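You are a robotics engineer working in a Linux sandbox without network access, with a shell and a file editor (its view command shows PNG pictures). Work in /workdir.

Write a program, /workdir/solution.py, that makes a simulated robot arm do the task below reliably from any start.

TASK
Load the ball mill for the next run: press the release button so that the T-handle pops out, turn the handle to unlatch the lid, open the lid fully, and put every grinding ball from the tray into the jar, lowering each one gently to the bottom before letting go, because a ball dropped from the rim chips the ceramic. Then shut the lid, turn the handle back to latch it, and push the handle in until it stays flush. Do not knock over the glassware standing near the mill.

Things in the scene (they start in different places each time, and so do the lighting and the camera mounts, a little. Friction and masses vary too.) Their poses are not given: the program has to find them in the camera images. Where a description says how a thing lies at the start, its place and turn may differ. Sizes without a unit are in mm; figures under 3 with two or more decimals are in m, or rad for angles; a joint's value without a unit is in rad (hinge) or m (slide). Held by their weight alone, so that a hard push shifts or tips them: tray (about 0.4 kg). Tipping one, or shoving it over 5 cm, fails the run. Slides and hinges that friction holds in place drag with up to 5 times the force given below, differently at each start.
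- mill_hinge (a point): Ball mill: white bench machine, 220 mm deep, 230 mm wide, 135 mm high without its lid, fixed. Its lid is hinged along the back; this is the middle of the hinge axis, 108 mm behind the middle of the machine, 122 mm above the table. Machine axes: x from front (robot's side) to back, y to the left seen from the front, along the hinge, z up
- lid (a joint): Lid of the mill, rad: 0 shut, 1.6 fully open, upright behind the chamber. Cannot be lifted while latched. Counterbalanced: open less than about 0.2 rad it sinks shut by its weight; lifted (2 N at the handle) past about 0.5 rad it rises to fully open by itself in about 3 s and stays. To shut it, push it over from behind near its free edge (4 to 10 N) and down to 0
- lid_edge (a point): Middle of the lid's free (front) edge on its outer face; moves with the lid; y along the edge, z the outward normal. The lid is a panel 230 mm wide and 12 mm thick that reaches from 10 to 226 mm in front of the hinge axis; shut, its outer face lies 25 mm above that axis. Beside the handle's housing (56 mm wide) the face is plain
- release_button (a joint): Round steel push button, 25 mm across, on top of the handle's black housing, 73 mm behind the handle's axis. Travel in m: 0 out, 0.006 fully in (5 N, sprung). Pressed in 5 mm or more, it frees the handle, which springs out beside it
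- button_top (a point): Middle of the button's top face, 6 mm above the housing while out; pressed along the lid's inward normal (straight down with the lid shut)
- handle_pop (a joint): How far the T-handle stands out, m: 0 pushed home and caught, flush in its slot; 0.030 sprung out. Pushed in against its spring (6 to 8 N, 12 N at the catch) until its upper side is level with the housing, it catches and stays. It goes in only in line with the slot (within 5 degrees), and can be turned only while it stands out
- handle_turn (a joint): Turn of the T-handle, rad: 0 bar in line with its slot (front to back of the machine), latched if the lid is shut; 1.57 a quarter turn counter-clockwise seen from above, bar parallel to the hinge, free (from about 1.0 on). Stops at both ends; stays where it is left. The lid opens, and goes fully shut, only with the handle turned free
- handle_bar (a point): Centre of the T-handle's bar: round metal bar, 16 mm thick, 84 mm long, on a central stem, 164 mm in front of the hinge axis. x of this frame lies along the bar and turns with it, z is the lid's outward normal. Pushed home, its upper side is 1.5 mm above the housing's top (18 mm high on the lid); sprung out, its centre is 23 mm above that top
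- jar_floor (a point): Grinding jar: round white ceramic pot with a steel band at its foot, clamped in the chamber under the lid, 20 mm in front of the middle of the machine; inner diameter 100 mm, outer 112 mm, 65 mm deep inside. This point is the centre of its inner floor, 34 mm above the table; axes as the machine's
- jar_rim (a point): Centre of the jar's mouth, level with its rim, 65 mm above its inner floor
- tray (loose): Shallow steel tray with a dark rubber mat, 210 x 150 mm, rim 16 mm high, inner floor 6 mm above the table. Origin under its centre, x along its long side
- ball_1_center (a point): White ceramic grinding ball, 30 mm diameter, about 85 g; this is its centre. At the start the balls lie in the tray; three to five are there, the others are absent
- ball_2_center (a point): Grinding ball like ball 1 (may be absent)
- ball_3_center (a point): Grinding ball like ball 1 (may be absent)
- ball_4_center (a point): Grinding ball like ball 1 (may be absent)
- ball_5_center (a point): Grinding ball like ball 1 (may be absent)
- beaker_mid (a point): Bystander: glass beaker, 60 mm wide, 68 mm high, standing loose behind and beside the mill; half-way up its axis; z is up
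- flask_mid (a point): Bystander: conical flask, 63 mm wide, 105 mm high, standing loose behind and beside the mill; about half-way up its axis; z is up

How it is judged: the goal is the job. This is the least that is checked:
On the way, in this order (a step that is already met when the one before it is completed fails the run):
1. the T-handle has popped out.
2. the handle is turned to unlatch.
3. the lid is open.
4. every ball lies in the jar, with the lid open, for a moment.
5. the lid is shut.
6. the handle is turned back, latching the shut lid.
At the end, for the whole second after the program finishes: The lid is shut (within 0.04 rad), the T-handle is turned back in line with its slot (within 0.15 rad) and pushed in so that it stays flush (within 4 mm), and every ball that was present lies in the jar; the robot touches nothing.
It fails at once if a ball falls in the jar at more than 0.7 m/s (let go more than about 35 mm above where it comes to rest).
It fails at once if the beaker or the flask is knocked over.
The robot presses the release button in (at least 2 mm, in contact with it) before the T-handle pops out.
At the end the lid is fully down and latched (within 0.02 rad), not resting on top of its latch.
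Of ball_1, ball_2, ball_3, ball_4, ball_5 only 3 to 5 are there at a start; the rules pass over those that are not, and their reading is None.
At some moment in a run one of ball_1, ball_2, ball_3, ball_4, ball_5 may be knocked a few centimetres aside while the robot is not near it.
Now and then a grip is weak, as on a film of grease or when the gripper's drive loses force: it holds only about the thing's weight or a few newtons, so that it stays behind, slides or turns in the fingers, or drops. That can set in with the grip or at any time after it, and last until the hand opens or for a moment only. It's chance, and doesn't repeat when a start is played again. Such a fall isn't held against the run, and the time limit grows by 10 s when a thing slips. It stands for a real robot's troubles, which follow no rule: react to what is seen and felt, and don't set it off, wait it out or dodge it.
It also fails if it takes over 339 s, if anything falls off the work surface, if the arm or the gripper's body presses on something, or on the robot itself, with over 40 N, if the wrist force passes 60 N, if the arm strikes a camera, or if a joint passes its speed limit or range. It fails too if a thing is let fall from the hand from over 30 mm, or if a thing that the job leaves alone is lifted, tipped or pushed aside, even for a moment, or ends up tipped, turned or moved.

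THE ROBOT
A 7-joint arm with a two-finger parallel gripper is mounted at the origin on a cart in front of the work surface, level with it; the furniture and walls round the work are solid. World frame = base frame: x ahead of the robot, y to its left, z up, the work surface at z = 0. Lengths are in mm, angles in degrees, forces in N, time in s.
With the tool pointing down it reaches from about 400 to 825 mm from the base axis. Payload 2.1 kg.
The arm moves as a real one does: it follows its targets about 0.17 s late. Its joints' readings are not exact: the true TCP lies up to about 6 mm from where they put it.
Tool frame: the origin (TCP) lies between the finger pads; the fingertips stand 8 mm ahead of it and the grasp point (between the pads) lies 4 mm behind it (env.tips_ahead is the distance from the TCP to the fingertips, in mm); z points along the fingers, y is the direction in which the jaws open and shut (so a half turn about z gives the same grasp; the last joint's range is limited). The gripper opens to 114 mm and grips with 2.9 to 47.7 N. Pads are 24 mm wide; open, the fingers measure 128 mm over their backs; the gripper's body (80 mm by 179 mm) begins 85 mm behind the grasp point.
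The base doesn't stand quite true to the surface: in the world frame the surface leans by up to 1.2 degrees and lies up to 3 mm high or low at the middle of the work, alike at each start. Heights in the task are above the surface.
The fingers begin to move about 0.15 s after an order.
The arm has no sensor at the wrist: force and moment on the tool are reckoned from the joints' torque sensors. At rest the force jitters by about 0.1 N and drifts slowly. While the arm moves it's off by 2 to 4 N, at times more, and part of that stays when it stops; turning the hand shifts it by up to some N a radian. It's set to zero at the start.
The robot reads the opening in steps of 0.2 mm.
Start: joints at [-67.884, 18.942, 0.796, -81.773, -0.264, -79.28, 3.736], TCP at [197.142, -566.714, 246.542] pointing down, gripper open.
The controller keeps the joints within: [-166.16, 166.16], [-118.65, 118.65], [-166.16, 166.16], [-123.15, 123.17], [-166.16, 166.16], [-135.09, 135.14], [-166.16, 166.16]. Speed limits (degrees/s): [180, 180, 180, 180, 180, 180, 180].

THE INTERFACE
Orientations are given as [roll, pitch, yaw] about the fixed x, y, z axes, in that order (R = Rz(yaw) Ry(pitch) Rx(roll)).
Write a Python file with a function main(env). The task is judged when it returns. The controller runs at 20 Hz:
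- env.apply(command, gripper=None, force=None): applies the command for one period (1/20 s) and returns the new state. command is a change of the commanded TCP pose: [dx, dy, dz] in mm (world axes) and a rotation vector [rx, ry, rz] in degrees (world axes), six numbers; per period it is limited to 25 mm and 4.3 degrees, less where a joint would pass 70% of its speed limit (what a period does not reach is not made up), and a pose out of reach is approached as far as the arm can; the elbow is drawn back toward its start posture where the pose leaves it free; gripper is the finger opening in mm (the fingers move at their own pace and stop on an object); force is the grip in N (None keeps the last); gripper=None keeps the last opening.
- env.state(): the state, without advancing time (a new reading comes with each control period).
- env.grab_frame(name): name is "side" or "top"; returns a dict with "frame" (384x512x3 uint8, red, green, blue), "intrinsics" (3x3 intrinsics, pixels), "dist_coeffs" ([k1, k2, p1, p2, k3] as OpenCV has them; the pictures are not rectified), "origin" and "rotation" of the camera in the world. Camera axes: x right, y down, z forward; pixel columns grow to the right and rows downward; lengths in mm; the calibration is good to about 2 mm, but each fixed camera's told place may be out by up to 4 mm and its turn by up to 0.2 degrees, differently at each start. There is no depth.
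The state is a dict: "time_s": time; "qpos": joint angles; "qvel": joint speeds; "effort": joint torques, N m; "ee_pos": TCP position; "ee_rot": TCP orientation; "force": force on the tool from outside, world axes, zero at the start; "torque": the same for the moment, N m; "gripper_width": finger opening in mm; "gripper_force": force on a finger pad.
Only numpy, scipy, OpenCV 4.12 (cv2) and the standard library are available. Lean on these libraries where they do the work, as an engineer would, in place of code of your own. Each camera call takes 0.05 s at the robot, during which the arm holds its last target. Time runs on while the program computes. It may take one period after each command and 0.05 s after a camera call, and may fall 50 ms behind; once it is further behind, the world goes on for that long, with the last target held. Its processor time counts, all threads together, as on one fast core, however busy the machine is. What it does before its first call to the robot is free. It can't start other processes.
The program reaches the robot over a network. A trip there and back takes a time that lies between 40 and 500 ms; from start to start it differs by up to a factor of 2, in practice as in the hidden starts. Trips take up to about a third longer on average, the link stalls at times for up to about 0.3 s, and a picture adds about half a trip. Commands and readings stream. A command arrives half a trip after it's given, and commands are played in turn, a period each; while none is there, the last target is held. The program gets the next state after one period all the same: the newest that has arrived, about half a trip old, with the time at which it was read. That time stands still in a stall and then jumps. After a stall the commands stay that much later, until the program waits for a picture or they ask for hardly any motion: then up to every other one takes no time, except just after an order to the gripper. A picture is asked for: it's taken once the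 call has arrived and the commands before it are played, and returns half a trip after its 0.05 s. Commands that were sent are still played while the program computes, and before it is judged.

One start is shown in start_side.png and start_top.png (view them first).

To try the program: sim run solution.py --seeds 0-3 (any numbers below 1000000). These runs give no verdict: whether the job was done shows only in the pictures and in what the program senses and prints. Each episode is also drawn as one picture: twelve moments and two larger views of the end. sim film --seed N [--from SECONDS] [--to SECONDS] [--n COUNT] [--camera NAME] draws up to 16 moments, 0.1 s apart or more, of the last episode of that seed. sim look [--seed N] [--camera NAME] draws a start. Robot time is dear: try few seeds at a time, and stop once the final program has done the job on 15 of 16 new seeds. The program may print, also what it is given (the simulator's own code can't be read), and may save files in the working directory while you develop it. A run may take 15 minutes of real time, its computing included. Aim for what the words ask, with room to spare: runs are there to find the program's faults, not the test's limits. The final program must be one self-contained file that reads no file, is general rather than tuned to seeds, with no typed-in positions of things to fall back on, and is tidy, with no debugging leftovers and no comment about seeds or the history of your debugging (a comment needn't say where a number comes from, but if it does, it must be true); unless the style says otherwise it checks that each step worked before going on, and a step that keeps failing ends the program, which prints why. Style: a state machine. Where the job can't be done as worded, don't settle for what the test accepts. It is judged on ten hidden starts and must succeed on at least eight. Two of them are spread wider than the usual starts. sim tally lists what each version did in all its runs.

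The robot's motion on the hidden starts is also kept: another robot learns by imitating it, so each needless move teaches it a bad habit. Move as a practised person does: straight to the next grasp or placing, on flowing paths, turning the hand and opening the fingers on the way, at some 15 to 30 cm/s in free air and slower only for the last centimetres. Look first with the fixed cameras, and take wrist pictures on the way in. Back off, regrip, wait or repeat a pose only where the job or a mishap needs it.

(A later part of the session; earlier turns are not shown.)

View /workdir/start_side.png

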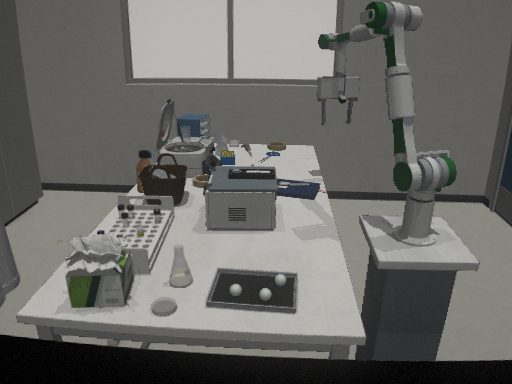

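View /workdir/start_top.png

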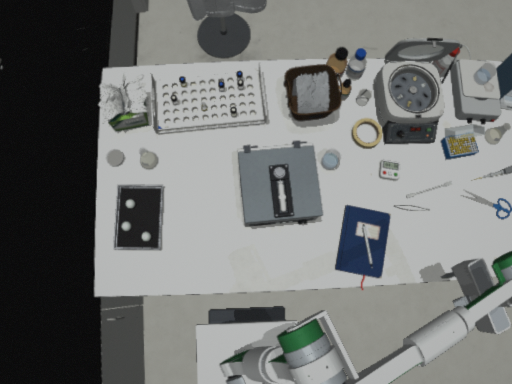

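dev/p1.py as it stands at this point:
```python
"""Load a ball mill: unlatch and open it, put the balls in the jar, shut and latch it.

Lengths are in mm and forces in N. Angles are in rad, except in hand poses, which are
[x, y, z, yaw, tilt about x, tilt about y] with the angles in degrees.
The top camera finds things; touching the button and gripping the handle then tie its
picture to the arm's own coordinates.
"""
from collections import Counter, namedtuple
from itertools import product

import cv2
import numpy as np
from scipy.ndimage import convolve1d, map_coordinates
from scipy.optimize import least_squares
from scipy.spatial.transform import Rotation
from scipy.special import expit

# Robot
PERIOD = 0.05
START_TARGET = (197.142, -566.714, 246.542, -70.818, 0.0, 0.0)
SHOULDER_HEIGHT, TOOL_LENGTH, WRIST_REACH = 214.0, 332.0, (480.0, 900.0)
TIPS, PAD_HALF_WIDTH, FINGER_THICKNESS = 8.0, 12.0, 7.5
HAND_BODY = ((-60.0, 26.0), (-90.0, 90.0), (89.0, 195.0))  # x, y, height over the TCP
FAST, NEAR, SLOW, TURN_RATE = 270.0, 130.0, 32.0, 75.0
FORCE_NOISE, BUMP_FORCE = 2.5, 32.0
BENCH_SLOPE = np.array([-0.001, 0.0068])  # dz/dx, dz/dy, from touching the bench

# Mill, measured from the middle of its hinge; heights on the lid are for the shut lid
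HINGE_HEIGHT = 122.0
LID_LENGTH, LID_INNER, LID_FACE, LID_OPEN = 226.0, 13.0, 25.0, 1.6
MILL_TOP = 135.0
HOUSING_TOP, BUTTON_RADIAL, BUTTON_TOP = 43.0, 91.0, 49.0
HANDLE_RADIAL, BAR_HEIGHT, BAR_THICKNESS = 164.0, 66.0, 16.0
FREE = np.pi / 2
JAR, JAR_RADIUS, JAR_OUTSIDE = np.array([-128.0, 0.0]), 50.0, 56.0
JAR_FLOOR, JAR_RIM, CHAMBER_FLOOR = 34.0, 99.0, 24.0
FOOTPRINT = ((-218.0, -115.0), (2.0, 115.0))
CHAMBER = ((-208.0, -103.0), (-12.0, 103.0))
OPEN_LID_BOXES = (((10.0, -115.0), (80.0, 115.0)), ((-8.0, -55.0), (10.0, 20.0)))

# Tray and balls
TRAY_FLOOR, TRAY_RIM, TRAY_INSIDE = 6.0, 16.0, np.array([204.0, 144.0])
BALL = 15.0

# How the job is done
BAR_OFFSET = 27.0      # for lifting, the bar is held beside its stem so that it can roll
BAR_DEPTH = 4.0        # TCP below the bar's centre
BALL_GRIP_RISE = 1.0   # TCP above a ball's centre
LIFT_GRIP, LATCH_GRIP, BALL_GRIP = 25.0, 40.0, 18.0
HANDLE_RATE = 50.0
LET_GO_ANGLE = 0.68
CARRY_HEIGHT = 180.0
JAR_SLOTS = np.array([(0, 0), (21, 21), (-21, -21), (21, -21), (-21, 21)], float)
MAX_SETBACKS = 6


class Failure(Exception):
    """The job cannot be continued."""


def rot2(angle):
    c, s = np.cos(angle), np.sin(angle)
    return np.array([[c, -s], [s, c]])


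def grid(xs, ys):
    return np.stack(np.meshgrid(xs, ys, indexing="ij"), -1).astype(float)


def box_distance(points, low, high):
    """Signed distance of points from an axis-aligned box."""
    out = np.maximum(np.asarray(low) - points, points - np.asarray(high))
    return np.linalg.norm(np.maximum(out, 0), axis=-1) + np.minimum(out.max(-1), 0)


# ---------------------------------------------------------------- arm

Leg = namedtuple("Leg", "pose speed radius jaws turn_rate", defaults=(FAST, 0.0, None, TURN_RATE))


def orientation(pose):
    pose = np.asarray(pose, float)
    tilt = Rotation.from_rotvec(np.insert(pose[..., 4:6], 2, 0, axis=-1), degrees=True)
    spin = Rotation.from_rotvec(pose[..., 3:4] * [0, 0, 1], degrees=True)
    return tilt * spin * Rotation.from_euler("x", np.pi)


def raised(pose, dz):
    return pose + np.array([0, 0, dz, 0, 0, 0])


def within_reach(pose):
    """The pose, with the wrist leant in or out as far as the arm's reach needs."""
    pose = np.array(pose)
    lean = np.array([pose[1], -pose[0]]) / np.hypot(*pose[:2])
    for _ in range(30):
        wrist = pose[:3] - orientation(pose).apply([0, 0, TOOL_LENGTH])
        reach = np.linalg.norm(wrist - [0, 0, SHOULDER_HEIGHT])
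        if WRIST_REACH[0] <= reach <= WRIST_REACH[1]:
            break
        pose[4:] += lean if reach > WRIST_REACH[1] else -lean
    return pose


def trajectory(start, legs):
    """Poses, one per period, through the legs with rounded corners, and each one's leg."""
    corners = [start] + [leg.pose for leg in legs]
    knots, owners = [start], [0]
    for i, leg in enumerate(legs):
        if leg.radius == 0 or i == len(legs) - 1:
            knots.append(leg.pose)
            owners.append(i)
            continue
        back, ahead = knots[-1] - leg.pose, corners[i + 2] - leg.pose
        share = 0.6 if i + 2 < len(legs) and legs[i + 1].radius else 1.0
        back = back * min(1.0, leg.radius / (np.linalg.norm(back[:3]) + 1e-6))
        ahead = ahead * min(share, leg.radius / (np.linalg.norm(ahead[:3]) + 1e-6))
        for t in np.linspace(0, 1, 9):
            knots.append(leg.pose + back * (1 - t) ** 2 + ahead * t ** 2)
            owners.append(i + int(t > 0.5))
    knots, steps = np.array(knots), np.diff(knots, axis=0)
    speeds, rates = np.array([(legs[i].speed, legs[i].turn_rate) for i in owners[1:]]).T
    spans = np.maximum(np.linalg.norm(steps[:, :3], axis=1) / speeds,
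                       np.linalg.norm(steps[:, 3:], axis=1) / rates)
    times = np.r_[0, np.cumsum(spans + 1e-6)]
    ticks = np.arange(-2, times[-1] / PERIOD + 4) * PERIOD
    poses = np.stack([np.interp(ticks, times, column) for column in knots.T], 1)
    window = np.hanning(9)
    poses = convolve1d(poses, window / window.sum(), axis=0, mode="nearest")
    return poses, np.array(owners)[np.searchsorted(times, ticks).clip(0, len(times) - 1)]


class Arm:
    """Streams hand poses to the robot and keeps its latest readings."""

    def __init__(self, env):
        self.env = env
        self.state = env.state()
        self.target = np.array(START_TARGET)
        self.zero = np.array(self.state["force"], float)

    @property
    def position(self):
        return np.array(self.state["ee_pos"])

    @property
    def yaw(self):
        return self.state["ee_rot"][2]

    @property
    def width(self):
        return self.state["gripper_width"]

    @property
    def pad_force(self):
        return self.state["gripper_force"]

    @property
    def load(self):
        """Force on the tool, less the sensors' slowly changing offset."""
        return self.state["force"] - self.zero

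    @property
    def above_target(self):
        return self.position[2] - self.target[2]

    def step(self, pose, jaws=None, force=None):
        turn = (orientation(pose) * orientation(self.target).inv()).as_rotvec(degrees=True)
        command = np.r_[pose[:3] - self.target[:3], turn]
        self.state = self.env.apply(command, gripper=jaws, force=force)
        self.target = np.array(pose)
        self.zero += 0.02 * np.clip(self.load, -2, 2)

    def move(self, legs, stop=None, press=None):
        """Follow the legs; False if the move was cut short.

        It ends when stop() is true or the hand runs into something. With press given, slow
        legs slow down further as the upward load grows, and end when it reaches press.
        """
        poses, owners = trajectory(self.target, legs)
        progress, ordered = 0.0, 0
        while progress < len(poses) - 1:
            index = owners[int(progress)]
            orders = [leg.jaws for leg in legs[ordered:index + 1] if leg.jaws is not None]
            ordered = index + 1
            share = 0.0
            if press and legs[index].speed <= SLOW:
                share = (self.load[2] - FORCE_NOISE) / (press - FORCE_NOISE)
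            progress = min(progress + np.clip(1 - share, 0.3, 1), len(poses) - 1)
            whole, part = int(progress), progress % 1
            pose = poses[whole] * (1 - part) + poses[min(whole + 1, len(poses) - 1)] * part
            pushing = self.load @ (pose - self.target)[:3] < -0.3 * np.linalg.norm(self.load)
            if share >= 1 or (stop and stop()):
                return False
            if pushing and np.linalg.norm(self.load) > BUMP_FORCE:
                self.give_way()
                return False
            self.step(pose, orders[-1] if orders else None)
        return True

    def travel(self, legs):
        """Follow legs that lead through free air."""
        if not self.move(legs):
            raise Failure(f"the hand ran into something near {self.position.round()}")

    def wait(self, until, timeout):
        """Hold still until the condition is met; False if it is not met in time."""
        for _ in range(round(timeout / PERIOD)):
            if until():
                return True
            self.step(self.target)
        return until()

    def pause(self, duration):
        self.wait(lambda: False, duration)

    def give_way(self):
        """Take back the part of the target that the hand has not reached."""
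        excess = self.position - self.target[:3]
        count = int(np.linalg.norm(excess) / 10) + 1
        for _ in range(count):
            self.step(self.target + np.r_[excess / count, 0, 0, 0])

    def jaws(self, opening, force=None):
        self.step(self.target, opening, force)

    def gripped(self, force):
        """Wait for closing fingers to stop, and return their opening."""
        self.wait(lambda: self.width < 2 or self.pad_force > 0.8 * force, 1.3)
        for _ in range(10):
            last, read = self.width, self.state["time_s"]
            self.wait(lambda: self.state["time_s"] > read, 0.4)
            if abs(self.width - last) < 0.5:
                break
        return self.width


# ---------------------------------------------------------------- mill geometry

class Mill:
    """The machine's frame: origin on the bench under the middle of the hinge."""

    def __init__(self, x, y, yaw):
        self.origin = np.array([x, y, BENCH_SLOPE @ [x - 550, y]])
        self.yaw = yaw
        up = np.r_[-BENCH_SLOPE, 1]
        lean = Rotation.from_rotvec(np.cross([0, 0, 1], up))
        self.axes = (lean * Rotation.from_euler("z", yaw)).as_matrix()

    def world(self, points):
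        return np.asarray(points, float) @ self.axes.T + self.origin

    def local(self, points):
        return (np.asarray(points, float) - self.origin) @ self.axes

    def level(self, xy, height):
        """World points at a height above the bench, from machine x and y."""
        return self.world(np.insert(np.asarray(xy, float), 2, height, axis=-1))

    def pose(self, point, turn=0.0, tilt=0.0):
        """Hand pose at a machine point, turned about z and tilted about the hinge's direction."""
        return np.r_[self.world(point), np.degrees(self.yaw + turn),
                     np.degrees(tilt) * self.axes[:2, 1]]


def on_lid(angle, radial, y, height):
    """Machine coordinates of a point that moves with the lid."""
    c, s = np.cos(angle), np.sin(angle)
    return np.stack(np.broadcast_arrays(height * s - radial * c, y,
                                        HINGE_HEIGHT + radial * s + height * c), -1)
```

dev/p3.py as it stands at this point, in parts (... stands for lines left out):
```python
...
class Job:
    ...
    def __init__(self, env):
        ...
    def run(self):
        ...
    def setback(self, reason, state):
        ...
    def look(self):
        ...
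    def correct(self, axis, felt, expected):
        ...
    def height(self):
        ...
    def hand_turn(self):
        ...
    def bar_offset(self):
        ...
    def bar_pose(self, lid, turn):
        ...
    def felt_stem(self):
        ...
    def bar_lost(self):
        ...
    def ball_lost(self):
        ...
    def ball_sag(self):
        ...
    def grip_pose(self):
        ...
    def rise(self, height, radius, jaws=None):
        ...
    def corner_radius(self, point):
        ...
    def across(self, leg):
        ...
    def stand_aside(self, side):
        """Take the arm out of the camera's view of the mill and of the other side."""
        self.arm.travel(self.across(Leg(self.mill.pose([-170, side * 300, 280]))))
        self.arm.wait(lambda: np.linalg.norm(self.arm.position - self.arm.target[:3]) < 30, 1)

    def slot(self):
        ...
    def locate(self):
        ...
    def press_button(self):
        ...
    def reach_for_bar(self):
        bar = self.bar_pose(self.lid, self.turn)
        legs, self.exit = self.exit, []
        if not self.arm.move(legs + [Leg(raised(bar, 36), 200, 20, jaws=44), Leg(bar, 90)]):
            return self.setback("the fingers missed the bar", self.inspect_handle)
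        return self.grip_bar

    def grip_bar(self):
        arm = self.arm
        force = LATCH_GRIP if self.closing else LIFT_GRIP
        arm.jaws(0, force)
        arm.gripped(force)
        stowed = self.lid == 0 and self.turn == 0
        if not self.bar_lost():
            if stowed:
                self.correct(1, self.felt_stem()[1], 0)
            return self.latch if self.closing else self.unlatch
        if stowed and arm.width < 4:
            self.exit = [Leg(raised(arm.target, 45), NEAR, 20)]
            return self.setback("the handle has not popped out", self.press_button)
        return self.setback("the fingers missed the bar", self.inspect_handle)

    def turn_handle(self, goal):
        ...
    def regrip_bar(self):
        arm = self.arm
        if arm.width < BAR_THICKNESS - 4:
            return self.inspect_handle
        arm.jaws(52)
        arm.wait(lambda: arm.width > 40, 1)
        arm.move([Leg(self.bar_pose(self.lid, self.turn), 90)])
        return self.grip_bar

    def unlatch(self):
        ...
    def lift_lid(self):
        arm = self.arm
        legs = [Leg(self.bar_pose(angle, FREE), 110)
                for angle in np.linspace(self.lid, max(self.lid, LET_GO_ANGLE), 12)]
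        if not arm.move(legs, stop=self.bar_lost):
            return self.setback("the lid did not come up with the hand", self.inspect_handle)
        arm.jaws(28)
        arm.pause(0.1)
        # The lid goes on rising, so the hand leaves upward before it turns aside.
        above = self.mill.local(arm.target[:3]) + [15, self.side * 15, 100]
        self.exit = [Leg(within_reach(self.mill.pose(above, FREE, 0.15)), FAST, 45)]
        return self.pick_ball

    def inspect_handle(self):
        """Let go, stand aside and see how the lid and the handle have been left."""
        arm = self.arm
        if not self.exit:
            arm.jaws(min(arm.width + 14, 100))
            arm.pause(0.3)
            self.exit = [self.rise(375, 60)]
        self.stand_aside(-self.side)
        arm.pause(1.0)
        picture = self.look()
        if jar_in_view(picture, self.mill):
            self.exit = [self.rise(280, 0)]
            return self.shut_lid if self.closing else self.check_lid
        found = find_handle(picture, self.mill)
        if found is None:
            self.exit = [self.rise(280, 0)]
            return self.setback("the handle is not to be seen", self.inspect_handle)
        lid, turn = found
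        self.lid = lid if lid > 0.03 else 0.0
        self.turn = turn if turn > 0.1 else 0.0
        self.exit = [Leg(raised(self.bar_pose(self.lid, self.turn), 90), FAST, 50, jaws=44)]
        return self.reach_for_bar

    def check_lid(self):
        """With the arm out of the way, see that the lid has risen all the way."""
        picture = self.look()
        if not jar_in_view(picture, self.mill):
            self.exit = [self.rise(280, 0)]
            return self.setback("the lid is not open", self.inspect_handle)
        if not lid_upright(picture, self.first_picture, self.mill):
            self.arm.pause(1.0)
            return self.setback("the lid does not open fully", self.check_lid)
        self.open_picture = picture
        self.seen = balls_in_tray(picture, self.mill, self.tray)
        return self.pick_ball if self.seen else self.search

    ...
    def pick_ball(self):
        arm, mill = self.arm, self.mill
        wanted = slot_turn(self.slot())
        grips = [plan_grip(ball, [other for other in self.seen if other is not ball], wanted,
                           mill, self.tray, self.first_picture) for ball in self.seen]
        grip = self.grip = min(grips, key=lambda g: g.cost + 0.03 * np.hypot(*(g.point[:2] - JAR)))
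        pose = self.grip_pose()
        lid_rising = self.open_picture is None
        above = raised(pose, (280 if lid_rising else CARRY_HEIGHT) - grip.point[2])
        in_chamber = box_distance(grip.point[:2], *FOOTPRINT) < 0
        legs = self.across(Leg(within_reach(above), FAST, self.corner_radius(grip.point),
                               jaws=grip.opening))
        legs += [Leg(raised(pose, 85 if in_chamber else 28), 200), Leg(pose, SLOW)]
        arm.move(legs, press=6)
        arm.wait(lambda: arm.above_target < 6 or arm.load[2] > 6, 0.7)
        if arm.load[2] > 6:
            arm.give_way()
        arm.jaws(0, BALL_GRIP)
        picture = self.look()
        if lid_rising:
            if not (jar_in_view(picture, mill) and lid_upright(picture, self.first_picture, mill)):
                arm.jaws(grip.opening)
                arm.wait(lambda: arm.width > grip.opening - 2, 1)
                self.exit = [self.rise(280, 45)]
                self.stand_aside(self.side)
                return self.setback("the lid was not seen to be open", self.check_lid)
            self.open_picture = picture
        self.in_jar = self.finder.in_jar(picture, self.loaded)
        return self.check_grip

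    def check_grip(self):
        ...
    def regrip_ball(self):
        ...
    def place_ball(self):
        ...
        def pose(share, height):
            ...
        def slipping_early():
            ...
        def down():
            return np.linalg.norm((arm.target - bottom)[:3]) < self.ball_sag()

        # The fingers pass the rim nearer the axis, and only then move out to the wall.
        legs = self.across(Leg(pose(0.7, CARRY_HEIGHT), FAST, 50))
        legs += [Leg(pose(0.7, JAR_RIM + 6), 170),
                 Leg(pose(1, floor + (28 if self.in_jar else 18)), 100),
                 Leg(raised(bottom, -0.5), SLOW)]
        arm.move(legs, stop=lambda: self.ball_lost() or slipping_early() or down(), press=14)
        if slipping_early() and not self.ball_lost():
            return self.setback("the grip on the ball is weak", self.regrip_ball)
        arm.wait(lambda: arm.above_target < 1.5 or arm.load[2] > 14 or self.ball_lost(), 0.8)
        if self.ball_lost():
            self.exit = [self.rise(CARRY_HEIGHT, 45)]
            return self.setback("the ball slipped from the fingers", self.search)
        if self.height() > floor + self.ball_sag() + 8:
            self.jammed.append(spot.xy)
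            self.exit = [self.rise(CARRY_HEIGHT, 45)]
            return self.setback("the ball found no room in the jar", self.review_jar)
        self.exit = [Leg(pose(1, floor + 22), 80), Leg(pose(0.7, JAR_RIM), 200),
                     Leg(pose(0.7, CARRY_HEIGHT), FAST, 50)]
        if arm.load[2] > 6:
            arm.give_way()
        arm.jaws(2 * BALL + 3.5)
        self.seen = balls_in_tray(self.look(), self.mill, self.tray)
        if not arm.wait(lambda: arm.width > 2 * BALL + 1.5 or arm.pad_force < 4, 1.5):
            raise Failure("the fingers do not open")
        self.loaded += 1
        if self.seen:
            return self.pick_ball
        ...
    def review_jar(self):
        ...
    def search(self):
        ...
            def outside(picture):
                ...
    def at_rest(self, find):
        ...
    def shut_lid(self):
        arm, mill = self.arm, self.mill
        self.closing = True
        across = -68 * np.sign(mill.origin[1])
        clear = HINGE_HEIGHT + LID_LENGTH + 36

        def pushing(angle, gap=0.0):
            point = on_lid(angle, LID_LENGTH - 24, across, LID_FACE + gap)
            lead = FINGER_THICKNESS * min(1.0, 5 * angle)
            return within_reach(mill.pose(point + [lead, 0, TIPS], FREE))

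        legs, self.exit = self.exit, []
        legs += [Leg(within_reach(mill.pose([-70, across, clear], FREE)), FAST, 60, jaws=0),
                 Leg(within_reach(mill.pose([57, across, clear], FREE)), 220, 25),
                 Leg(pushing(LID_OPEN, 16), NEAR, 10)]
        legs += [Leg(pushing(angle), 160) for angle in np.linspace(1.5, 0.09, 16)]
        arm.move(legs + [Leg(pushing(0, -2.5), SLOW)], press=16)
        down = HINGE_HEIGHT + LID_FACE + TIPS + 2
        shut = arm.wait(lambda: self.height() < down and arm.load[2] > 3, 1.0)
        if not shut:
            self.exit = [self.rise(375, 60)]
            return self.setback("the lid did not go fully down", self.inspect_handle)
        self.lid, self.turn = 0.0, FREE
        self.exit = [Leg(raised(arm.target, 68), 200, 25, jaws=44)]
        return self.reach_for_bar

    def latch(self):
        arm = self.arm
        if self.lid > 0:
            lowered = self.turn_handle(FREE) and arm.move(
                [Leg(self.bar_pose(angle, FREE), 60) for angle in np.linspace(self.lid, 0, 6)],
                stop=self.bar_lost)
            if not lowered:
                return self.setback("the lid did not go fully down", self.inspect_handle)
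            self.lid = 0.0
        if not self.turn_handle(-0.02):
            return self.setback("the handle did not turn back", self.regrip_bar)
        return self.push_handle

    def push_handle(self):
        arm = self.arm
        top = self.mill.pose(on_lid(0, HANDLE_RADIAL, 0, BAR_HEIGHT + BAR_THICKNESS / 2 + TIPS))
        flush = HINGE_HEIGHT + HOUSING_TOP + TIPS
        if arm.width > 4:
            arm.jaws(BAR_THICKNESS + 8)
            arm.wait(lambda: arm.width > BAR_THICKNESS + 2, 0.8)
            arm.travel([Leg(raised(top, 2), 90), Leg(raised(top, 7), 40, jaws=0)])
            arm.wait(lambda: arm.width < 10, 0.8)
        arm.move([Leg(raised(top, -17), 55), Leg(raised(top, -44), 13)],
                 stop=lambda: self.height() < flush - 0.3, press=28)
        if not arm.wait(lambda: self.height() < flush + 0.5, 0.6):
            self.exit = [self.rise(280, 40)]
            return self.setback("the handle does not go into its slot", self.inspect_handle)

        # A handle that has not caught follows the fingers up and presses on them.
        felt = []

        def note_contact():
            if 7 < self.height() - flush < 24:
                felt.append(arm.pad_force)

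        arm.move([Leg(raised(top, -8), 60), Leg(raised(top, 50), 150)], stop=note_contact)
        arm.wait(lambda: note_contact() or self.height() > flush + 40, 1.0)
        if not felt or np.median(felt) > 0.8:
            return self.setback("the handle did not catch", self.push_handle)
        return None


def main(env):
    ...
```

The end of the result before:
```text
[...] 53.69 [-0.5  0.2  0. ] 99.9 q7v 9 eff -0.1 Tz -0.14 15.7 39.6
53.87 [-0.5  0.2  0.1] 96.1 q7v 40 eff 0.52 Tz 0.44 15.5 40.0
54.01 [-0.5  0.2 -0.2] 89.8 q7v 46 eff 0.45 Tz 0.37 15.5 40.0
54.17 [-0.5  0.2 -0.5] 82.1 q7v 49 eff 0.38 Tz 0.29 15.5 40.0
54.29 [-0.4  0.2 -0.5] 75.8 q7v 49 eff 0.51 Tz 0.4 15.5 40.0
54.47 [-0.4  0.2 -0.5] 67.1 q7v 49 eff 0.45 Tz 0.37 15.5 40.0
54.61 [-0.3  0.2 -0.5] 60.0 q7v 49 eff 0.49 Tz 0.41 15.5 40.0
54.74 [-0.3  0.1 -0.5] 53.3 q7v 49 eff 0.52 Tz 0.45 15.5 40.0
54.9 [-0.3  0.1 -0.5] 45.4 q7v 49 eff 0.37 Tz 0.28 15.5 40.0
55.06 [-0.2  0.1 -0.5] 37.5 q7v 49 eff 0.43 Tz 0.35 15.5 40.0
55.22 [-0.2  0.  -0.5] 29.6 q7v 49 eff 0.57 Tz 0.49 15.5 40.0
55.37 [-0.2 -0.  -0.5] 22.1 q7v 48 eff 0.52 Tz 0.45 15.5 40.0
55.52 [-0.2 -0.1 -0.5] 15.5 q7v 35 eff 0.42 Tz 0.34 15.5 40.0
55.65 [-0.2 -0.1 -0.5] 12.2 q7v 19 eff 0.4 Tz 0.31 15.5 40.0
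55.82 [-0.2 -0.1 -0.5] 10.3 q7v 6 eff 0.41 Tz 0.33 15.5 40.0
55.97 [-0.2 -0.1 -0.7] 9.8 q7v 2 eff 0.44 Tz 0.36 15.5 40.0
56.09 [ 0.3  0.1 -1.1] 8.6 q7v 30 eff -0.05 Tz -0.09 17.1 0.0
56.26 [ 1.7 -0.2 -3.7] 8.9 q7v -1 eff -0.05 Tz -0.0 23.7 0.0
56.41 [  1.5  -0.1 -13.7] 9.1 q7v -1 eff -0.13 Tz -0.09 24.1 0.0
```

```bash
cd /workdir/dev; python3 - <<'E'
import re
def edit(f,*pairs):
    s=open(f).read()
    for a,b in pairs:
        assert s.count(a)==1,a
        s=s.replace(a,b)
    open(f,'w').write(s)
edit('p1.py',('(480.0, 900.0)','(470.0, 900.0)'),('25.0, 40.0, 18.0','28.0, 46.0, 18.0'),('HANDLE_RATE = 50.0','HANDLE_RATE = 46.0     # degrees/s; slow, as the wrist springs round if the grip gives way'))
s=open('p3.py').read()
s=re.sub(r'        print\("DBG".*\n','',s)
open('p3.py','w').write(s)
edit('p3.py',
('''        arm.jaws(28)
''','''        balls = balls_in_tray(self.look(), self.mill, self.tray)
        if len(balls) >= self.total:
            self.seen = balls
        arm.jaws(28)
'''),
('''    def inspect_handle(self):
        """Let go, stand aside and see how the lid and the handle have been left."""
        arm = self.arm
        if not self.exit:
            arm.jaws(min(arm.width + 14, 100))
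            arm.pause(0.3)
            self.exit = [self.rise(375, 60)]
        self.stand_aside(-self.side)
        arm.pause(1.0)
''','''    def let_go(self):
        self.arm.jaws(min(self.arm.width + 14, 100))
        self.arm.pause(0.3)
        self.exit = [self.rise(OVER_LID, 60)]
        return self.inspect_handle

    def inspect_handle(self):
        """Stand aside and see how the lid and the handle have come to rest."""
        self.stand_aside(-self.side)
        self.arm.pause(1.0)
'''),
('''            self.exit = [self.rise(280, 0)]
            return self.shut_lid''','''            return self.shut_lid'''),
('''            self.exit = [self.rise(280, 0)]
            return self.setback("the handle is not''','''            return self.setback("the handle is not'''),
('''            self.exit = [self.rise(280, 0)]
            return self.setback("the lid is not''','''            return self.setback("the lid is not'''),
('''            return self.setback("the fingers missed the bar", self.inspect_handle)
        return self.grip_bar''','''            return self.setback("the fingers missed the bar", self.let_go)
        return self.grip_bar'''),
('"the fingers missed the bar", self.inspect_handle','"the fingers missed the bar", self.let_go'),
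('''BAR_THICKNESS - 4:
            return self.inspect_handle''','''BAR_THICKNESS - 4:
            return self.let_go'''),
('up with the hand", self.inspect_handle','up with the hand", self.let_go'),
('''            if not lowered:
                return self.setback("the lid did not go fully down", self.inspect_handle)''','''            if not lowered:
                return self.setback("the lid did not go fully down", self.let_go)'''),
('self.rise(375, 60)','self.rise(OVER_LID, 60)'),
('''        clear = HINGE_HEIGHT + LID_LENGTH + 36
''',''),('[-70, across, clear]','[-70, across, OVER_LID]'),('[57, across, clear]','[57, across, OVER_LID]'),
('self.height() < down and arm.load[2] > 3','self.height() < down and arm.pad_force > 1'),
('if 7 < self.height() - flush < 24','if 5 < self.height() - flush < 24'),
('side * 300, 280]','side * 300, HIGH]'),('(280 if lid_rising','(HIGH if lid_rising'),('self.rise(280, 45)','self.rise(HIGH, 45)'),('self.rise(280, 40)','self.rise(HIGH, 40)'),
('''            if not (jar_in_view(picture, mill) and lid_upright(picture, self.first_picture, mill)):''','''            if not (jar_in_view(picture, mill)
                    and lid_upright(picture, self.first_picture, mill)):'''))
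edit('p1.py',('CARRY_HEIGHT = 180.0\n','''CARRY_HEIGHT = 180.0   # a held ball clears the mill's walls
HIGH = 280.0           # the gripper's body clears the open lid
OVER_LID = 384.0       # the fingertips clear the open lid
'''))
E
cat p1.py p2.py p3.py > ../solution.py; cat ../solution.py logwrap.py > n.py; cd ..; awk 'length>100' solution.py; wc -l solution.py; sed -n '/^class Job/,$p' solution.py
```

```bash
cd /workdir; sim run dev/n.py --seeds 20-23 | grep -v ' s  [a-z_]*$'
```

```text
1098 solution.py
class Job:
    """State machine: each state is a method that returns the next one, or None at the end."""

    def __init__(self, env):
        self.env = env
        self.arm = Arm(env)
        self.setbacks = Counter()
        self.shift = np.zeros(3)       # from the camera's coordinates to the arm's
        self.mill = self.tray = self.finder = None
        self.first_picture = self.open_picture = None
        self.side = 1.0                # sign of the tray's machine y
        self.lid = self.turn = 0.0     # lid angle and handle turn, as last known
        self.closing = False
        self.total = self.loaded = 0
        self.seen = []                 # balls known to lie outside the jar
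        self.in_jar = []
        self.grip = None
        self.held_width = 2 * BALL     # opening when the ball was gripped
        self.jammed = []               # spots where the held ball would not go down
        self.exit = []                 # legs that take the hand out of where it is

    def run(self):
        state = self.locate
        while state:
            print(f"{self.arm.state['time_s']:6.1f} s  {state.__name__}")
            state = state()

    def setback(self, reason, state):
        """Go on with the given state, unless the same thing has gone wrong too often."""
        print("          setback:", reason)
        self.setbacks[reason] += 1
        if self.setbacks[reason] >= MAX_SETBACKS:
            raise Failure(reason)
        return state

    # -- helpers

    def look(self):
        return Picture(self.env.grab_frame("top"), self.shift)

    def correct(self, axis, felt, expected):
        """Move the mill, and all that the camera sees, to where the hand has felt it."""
        error = (felt - expected) * self.mill.axes[:, axis]
        self.mill.origin += error
        self.shift += error

    def height(self):
        return self.mill.local(self.arm.position)[2]

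    def hand_turn(self):
        return np.radians(self.arm.yaw) - self.mill.yaw

    def bar_offset(self):
        return 0.0 if self.closing else self.side * BAR_OFFSET

    def bar_pose(self, lid, turn):
        along = self.bar_offset() * rot2(turn)[:, 0]
        point = on_lid(lid, HANDLE_RADIAL - along[0], along[1], BAR_HEIGHT) - [0, 0, BAR_DEPTH]
        return self.mill.pose(point, turn, 0.4 * lid)

    def felt_stem(self):
        """Machine x and y of the handle's stem, by the hand that holds the bar."""
        return self.mill.local(self.arm.position)[:2] \
            - self.bar_offset() * rot2(self.hand_turn())[:, 0]

    def bar_lost(self):
        return abs(self.arm.width - BAR_THICKNESS) > 4

    def ball_lost(self):
        return self.arm.width < 2 * BALL - 7

    def ball_sag(self):
        """How much lower a ball hangs that has slid to the fingertips and let them close."""
        closed = self.held_width - self.arm.width
        return TIPS - self.grip.rise + 1.2 * closed if closed > 0.7 else 0.0

    def grip_pose(self):
        pose = self.mill.pose(self.grip.point, self.grip.turn)
        pose[4:] = np.degrees(self.grip.tilt) * (rot2(self.mill.yaw + self.grip.turn) @ [0, -1])
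        return within_reach(pose)

    def rise(self, height, radius, jaws=None):
        """A leg straight up from where the hand is to a height above the bench."""
        pose = self.arm.target.copy()
        pose[2] = max(pose[2], self.mill.origin[2] + height)
        pose[4:] = 0
        return Leg(within_reach(pose), FAST, radius, jaws)

    def corner_radius(self, point):
        """How widely the path may bend above a point without grazing the mill."""
        return np.clip(1.1 * box_distance(point[:2], *FOOTPRINT), 45, 130)

    def across(self, leg):
        """The way out of the present place and over to the leg's pose, in front of the lid."""
        legs, self.exit = self.exit, []
        ends = [legs[-1].pose if legs else self.arm.target, leg.pose]
        for pose in np.linspace(*ends, 8):
            body = self.mill.local(pose[:3]) + body_points(np.radians(pose[3]) - self.mill.yaw)
            if body[:, 2].min() < HINGE_HEIGHT + LID_LENGTH + 10 and lid_gap(body[:, :2]) < 8:
                start, end = (self.mill.local(pose[:3]) for pose in ends)
                start[0], end[0] = min(start[0], JAR[0]), min(end[0], JAR[0])
                return legs + [Leg(np.r_[self.mill.world(point), pose[3:]], FAST, 50)
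                               for point, pose in zip((start, end), ends)] + [leg]
        return legs + [leg]

    def stand_aside(self, side):
        """Take the arm out of the camera's view of the mill and of the other side."""
        self.arm.travel(self.across(Leg(self.mill.pose([-170, side * 300, HIGH]))))
        self.arm.wait(lambda: np.linalg.norm(self.arm.position - self.arm.target[:3]) < 30, 1)

    def slot(self):
        """The jar's middle is used only when the ring round it cannot take all the balls."""
        slots = JAR_SLOTS if self.total >= len(JAR_SLOTS) else JAR_SLOTS[1:]
        return slots[min(self.loaded, len(slots) - 1)]

    # -- states: opening

    def locate(self):
        picture = self.first_picture = self.look()
        self.mill = find_mill(picture)
        if self.mill is None:
            return self.setback("the mill is not to be seen", self.locate)
        self.tray = find_tray(picture, self.mill)
        if self.tray is None:
            return self.setback("no tray with balls is to be seen", self.locate)
        self.seen = balls_in_tray(picture, self.mill, self.tray)
        self.total = len(self.seen)
        self.finder = BallFinder(picture, self.mill, self.seen)
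        self.side = np.sign(self.tray.centre[1])
        print(f"          {self.total} balls")
        return self.press_button

    def press_button(self):
        arm = self.arm
        button = self.mill.pose(on_lid(0, BUTTON_RADIAL, 0, BUTTON_TOP + TIPS))
        legs, self.exit = self.exit, []
        arm.move(legs + [Leg(raised(button, 65), FAST, 55, jaws=0), Leg(raised(button, 7), NEAR),
                         Leg(raised(button, -20), 14)], press=11)
        pressed = arm.wait(lambda: arm.load[2] > 11, 0.5)
        bottom = HINGE_HEIGHT + HOUSING_TOP + TIPS
        self.exit = [Leg(raised(arm.target, 54), NEAR, 20)]
        if not pressed or abs(self.height() - bottom) > 12:
            return self.setback("the button was not felt", self.press_button)
        self.correct(2, self.height(), bottom)
        self.exit = [self.exit[0]._replace(jaws=44)]
        return self.reach_for_bar

    def reach_for_bar(self):
        bar = self.bar_pose(self.lid, self.turn)
        legs, self.exit = self.exit, []
        if not self.arm.move(legs + [Leg(raised(bar, 36), 200, 20, jaws=44), Leg(bar, 90)]):
            return self.setback("the fingers missed the bar", self.let_go)
        return self.grip_bar

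    def grip_bar(self):
        arm = self.arm
        force = LATCH_GRIP if self.closing else LIFT_GRIP
        arm.jaws(0, force)
        arm.gripped(force)
        stowed = self.lid == 0 and self.turn == 0
        if not self.bar_lost():
            if stowed:
                self.correct(1, self.felt_stem()[1], 0)
            return self.latch if self.closing else self.unlatch
        if stowed and arm.width < 4:
            self.exit = [Leg(raised(arm.target, 45), NEAR, 20)]
            return self.setback("the handle has not popped out", self.press_button)
        return self.setback("the fingers missed the bar", self.let_go)

    def turn_handle(self, goal):
        """Turn the held bar; False if it stays behind and forces the fingers apart."""
        arm = self.arm
        legs = [Leg(self.bar_pose(self.lid, turn), turn_rate=HANDLE_RATE)
                for turn in np.linspace(self.turn, goal, 12)]
        turned = arm.move(legs, stop=lambda: self.bar_lost() or arm.pad_force < 8) and arm.wait(
            lambda: self.bar_lost() or abs(self.hand_turn() - goal) < 0.05, 0.8)
        if turned and abs(arm.width - BAR_THICKNESS) < 1.2:
            self.turn = np.clip(goal, 0, FREE)
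            return True
        self.turn = np.clip(self.hand_turn() - 0.2 * np.sign(goal - self.turn), 0.01, FREE - 0.01)
        return False

    def regrip_bar(self):
        arm = self.arm
        if arm.width < BAR_THICKNESS - 4:
            return self.let_go
        arm.jaws(52)
        arm.wait(lambda: arm.width > 40, 1)
        arm.move([Leg(self.bar_pose(self.lid, self.turn), 90)])
        return self.grip_bar

    def unlatch(self):
        if self.turn < FREE and not self.turn_handle(FREE):
            return self.setback("the handle did not turn free", self.regrip_bar)
        if self.lid == 0:
            self.correct(0, self.felt_stem()[0], -HANDLE_RADIAL)
        return self.lift_lid

    def lift_lid(self):
        arm = self.arm
        legs = [Leg(self.bar_pose(angle, FREE), 110)
                for angle in np.linspace(self.lid, max(self.lid, LET_GO_ANGLE), 12)]
        if not arm.move(legs, stop=self.bar_lost):
            return self.setback("the lid did not come up with the hand", self.let_go)
        balls = balls_in_tray(self.look(), self.mill, self.tray)
        if len(balls) >= self.total:
            self.seen = balls
        arm.jaws(28)
        arm.pause(0.1)
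        # The lid goes on rising, so the hand leaves upward before it turns aside.
        above = self.mill.local(arm.target[:3]) + [15, self.side * 15, 100]
        self.exit = [Leg(within_reach(self.mill.pose(above, FREE, 0.15)), FAST, 45)]
        return self.pick_ball

    def let_go(self):
        self.arm.jaws(min(self.arm.width + 14, 100))
        self.arm.pause(0.3)
        self.exit = [self.rise(OVER_LID, 60)]
        return self.inspect_handle

    def inspect_handle(self):
        """Stand aside and see how the lid and the handle have come to rest."""
        self.stand_aside(-self.side)
        self.arm.pause(1.0)
        picture = self.look()
        if jar_in_view(picture, self.mill):
            return self.shut_lid if self.closing else self.check_lid
        found = find_handle(picture, self.mill)
        if found is None:
            return self.setback("the handle is not to be seen", self.inspect_handle)
        lid, turn = found
        self.lid = lid if lid > 0.03 else 0.0
        self.turn = turn if turn > 0.1 else 0.0
        self.exit = [Leg(raised(self.bar_pose(self.lid, self.turn), 90), FAST, 50, jaws=44)]
        return self.reach_for_bar

    def check_lid(self):
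        """With the arm out of the way, see that the lid has risen all the way."""
        picture = self.look()
        if not jar_in_view(picture, self.mill):
            return self.setback("the lid is not open", self.inspect_handle)
        if not lid_upright(picture, self.first_picture, self.mill):
            self.arm.pause(1.0)
            return self.setback("the lid does not open fully", self.check_lid)
        self.open_picture = picture
        self.seen = balls_in_tray(picture, self.mill, self.tray)
        return self.pick_ball if self.seen else self.search

    # -- states: loading

    def pick_ball(self):
        arm, mill = self.arm, self.mill
        wanted = slot_turn(self.slot())
        grips = [plan_grip(ball, [other for other in self.seen if other is not ball], wanted,
                           mill, self.tray, self.first_picture) for ball in self.seen]
        grip = self.grip = min(grips, key=lambda g: g.cost + 0.03 * np.hypot(*(g.point[:2] - JAR)))
        pose = self.grip_pose()
        lid_rising = self.open_picture is None
        above = raised(pose, (HIGH if lid_rising else CARRY_HEIGHT) - grip.point[2])
        in_chamber = box_distance(grip.point[:2], *FOOTPRINT) < 0
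        legs = self.across(Leg(within_reach(above), FAST, self.corner_radius(grip.point),
                               jaws=grip.opening))
        legs += [Leg(raised(pose, 85 if in_chamber else 28), 200), Leg(pose, SLOW)]
        arm.move(legs, press=6)
        arm.wait(lambda: arm.above_target < 6 or arm.load[2] > 6, 0.7)
        if arm.load[2] > 6:
            arm.give_way()
        arm.jaws(0, BALL_GRIP)
        picture = self.look()
        if lid_rising:
            if not (jar_in_view(picture, mill)
                    and lid_upright(picture, self.first_picture, mill)):
                arm.jaws(grip.opening)
                arm.wait(lambda: arm.width > grip.opening - 2, 1)
                self.exit = [self.rise(HIGH, 45)]
                self.stand_aside(self.side)
                return self.setback("the lid was not seen to be open", self.check_lid)
            self.open_picture = picture
        self.in_jar = self.finder.in_jar(picture, self.loaded)
        return self.check_grip

    def check_grip(self):
        arm = self.arm
        self.held_width = arm.gripped(BALL_GRIP)
        self.exit = [Leg(raised(arm.target, 12), 80),
                     self.rise(CARRY_HEIGHT, self.corner_radius(self.grip.point))]
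        if abs(self.held_width - 2 * BALL) > 3.5:
            arm.jaws(self.grip.opening)
            return self.setback("the fingers missed the ball", self.search)
        self.jammed = []
        return self.place_ball

    def regrip_ball(self):
        """Put a slipping ball back where it lay, and take it again."""
        arm = self.arm
        pose = self.grip_pose()
        if arm.target[2] > pose[2] + 26:
            arm.travel([Leg(np.r_[pose[:2], arm.target[2], pose[3:]], NEAR, 20),
                        Leg(raised(pose, 24), NEAR)])
        arm.move([Leg(pose, SLOW)], press=6, stop=lambda: self.ball_lost()
                 or arm.target[2] < pose[2] + self.ball_sag())
        arm.wait(lambda: arm.above_target < 2 or arm.load[2] > 6, 0.8)
        if self.ball_lost():
            self.exit = [self.rise(CARRY_HEIGHT, 45)]
            return self.setback("the ball slipped from the fingers", self.search)
        arm.jaws(self.grip.opening)
        arm.wait(lambda: arm.width > 2 * BALL + 4, 1)
        arm.move([Leg(pose, SLOW)], press=6)
        arm.jaws(0, BALL_GRIP)
        return self.check_grip

    def place_ball(self):
        arm = self.arm
        spot = plan_spot(self.in_jar, self.slot(), self.grip.turn, self.jammed)

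        def pose(share, height):
            return self.mill.pose([*(JAR + share * spot.xy), height], spot.turn)

        floor = JAR_FLOOR + BALL + self.grip.rise
        bottom = pose(1, floor)

        def slipping_early():
            gone, left = (np.linalg.norm((arm.target - end)[:2])
                          for end in (self.grip_pose(), bottom))
            return not self.jammed and gone < 0.8 * left \
                and (arm.pad_force < 0.4 * BALL_GRIP or self.ball_sag() > 0)

        def down():
            return np.linalg.norm((arm.target - bottom)[:3]) < self.ball_sag()

        # The fingers pass the rim nearer the axis, and only then move out to the wall.
        legs = self.across(Leg(pose(0.7, CARRY_HEIGHT), FAST, 50))
        legs += [Leg(pose(0.7, JAR_RIM + 6), 170),
                 Leg(pose(1, floor + (28 if self.in_jar else 18)), 100),
                 Leg(raised(bottom, -0.5), SLOW)]
        arm.move(legs, stop=lambda: self.ball_lost() or slipping_early() or down(), press=14)
        if slipping_early() and not self.ball_lost():
            return self.setback("the grip on the ball is weak", self.regrip_ball)
        arm.wait(lambda: arm.above_target < 1.5 or arm.load[2] > 14 or self.ball_lost(), 0.8)
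        if self.ball_lost():
            self.exit = [self.rise(CARRY_HEIGHT, 45)]
            return self.setback("the ball slipped from the fingers", self.search)
        if self.height() > floor + self.ball_sag() + 8:
            self.jammed.append(spot.xy)
            self.exit = [self.rise(CARRY_HEIGHT, 45)]
            return self.setback("the ball found no room in the jar", self.review_jar)
        self.exit = [Leg(pose(1, floor + 22), 80), Leg(pose(0.7, JAR_RIM), 200),
                     Leg(pose(0.7, CARRY_HEIGHT), FAST, 50)]
        if arm.load[2] > 6:
            arm.give_way()
        arm.jaws(2 * BALL + 3.5)
        self.seen = balls_in_tray(self.look(), self.mill, self.tray)
        if not arm.wait(lambda: arm.width > 2 * BALL + 1.5 or arm.pad_force < 4, 1.5):
            raise Failure("the fingers do not open")
        self.loaded += 1
        if self.seen:
            return self.pick_ball
        return self.shut_lid if self.loaded >= self.total else self.search

    def review_jar(self):
        """Look into the jar again, with the ball still in hand."""
        self.arm.travel(self.across(Leg(self.mill.pose([JAR[0], self.side * 230, CARRY_HEIGHT],
                                                       self.grip.turn))))
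        self.in_jar = self.finder.in_jar(self.look(), self.loaded)
        return self.place_ball

    def search(self):
        """Look for balls that are not yet in the jar: in the tray, then wherever they fell."""
        arm, mill = self.arm, self.mill
        arm.travel(self.across(Leg(mill.pose([JAR[0], 0, CARRY_HEIGHT + 20]))))
        self.seen = self.at_rest(lambda picture: balls_in_tray(picture, mill, self.tray))
        if self.seen:
            return self.pick_ball
        for side in (self.side, -self.side):
            self.stand_aside(-side)
            counts = []

            def outside(picture):
                counts.append(len(self.finder.in_jar(picture, self.loaded)))
                return balls_in_tray(picture, mill, self.tray) \
                    or self.finder.in_chamber(picture, self.open_picture) \
                    or self.finder.on_bench(picture, self.first_picture, side)

            self.seen = self.at_rest(outside)
            self.loaded = max(self.loaded, min(counts))
            if self.loaded >= self.total:
                return self.shut_lid
            if self.seen:
                del self.seen[self.total - self.loaded:]
                return self.pick_ball
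        return self.setback("a ball is nowhere to be seen", self.search)

    def at_rest(self, find):
        """The balls that find() sees, once they have stopped rolling."""
        before = find(self.look())
        for _ in range(15):
            now = find(self.look())
            if len(now) == len(before) and all(
                    min(np.linalg.norm(ball - old) for old in before) < 2.5 for ball in now):
                break
            before = now
        return now

    # -- states: closing

    def shut_lid(self):
        arm, mill = self.arm, self.mill
        self.closing = True
        across = -68 * np.sign(mill.origin[1])

        def pushing(angle, gap=0.0):
            point = on_lid(angle, LID_LENGTH - 24, across, LID_FACE + gap)
            lead = FINGER_THICKNESS * min(1.0, 5 * angle)
            return within_reach(mill.pose(point + [lead, 0, TIPS], FREE))

        legs, self.exit = self.exit, []
        legs += [Leg(within_reach(mill.pose([-70, across, OVER_LID], FREE)), FAST, 60, jaws=0),
                 Leg(within_reach(mill.pose([57, across, OVER_LID], FREE)), 220, 25),
                 Leg(pushing(LID_OPEN, 16), NEAR, 10)]
        legs += [Leg(pushing(angle), 160) for angle in np.linspace(1.5, 0.09, 16)]
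        arm.move(legs + [Leg(pushing(0, -2.5), SLOW)], press=16)
        down = HINGE_HEIGHT + LID_FACE + TIPS + 2
        shut = arm.wait(lambda: self.height() < down and arm.pad_force > 1, 1.0)
        if not shut:
            self.exit = [self.rise(OVER_LID, 60)]
            return self.setback("the lid did not go fully down", self.inspect_handle)
        self.lid, self.turn = 0.0, FREE
        self.exit = [Leg(raised(arm.target, 68), 200, 25, jaws=44)]
        return self.reach_for_bar

    def latch(self):
        arm = self.arm
        if self.lid > 0:
            lowered = self.turn_handle(FREE) and arm.move(
                [Leg(self.bar_pose(angle, FREE), 60) for angle in np.linspace(self.lid, 0, 6)],
                stop=self.bar_lost)
            if not lowered:
                return self.setback("the lid did not go fully down", self.let_go)
            self.lid = 0.0
        if not self.turn_handle(-0.02):
            return self.setback("the handle did not turn back", self.regrip_bar)
        return self.push_handle

    def push_handle(self):
        arm = self.arm
        top = self.mill.pose(on_lid(0, HANDLE_RADIAL, 0, BAR_HEIGHT + BAR_THICKNESS / 2 + TIPS))
        flush = HINGE_HEIGHT + HOUSING_TOP + TIPS
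        if arm.width > 4:
            arm.jaws(BAR_THICKNESS + 8)
            arm.wait(lambda: arm.width > BAR_THICKNESS + 2, 0.8)
            arm.travel([Leg(raised(top, 2), 90), Leg(raised(top, 7), 40, jaws=0)])
            arm.wait(lambda: arm.width < 10, 0.8)
        arm.move([Leg(raised(top, -17), 55), Leg(raised(top, -44), 13)],
                 stop=lambda: self.height() < flush - 0.3, press=28)
        if not arm.wait(lambda: self.height() < flush + 0.5, 0.6):
            self.exit = [self.rise(HIGH, 40)]
            return self.setback("the handle does not go into its slot", self.inspect_handle)

        # A handle that has not caught follows the fingers up and presses on them.
        felt = []

        def note_contact():
            if 5 < self.height() - flush < 24:
                felt.append(arm.pad_force)

        arm.move([Leg(raised(top, -8), 60), Leg(raised(top, 50), 150)], stop=note_contact)
        arm.wait(lambda: note_contact() or self.height() > flush + 40, 1.0)
        if not felt or np.median(felt) > 0.8:
            return self.setback("the handle did not catch", self.push_handle)
        return None


def main(env):
    try:
        Job(env).run()
        print("done: the mill is loaded, shut and latched")
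    except Failure as failure:
        print("stopped:", failure)
```

```text
seed 20: ran (68.63 s, 0.18 s of it while the program computed)
  peaks (forces smoothed over 0.04 s; joint_speed as a share of its limit): {'wrist_N': 20.7, 'joint_speed': 0.45}
  printed:
              4 balls
    done: the mill is loaded, shut and latched
    /workdir/data/run_19439363178.pkl
seed 21: ran (60.33 s, 0.15 s of it while the program computed)
  peaks (forces smoothed over 0.04 s; joint_speed as a share of its limit): {'wrist_N': 19.65, 'joint_speed': 0.58}
  printed:
              4 balls
    done: the mill is loaded, shut and latched
    /workdir/data/run_19431267546.pkl
seed 22: ran (57.68 s, 0.14 s of it while the program computed)
  peaks (forces smoothed over 0.04 s; joint_speed as a share of its limit): {'wrist_N': 27.1, 'joint_speed': 0.42}
  printed:
              3 balls
    done: the mill is loaded, shut and latched
    /workdir/data/run_19432348644.pkl
seed 23: ran (81.13 s, 0.16 s of it while the program computed)
  peaks (forces smoothed over 0.04 s; joint_speed as a share of its limit): {'wrist_N': 23.03, 'joint_speed': 0.43}
  printed:
              5 balls
              setback: the fingers missed the ball
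              setback: the grip on the ball is weak
    done: the mill is loaded, shut and latched
    /workdir/data/run_19458260798.pkl
seed 20 drawn, picture: /workdir/pics/film_29_20.png
seed 21 drawn, picture: /workdir/pics/film_29_21.png
seed 22 drawn, picture: /workdir/pics/film_29_22.png
seed 23 drawn, picture: /workdir/pics/film_29_23.png
4 run
```

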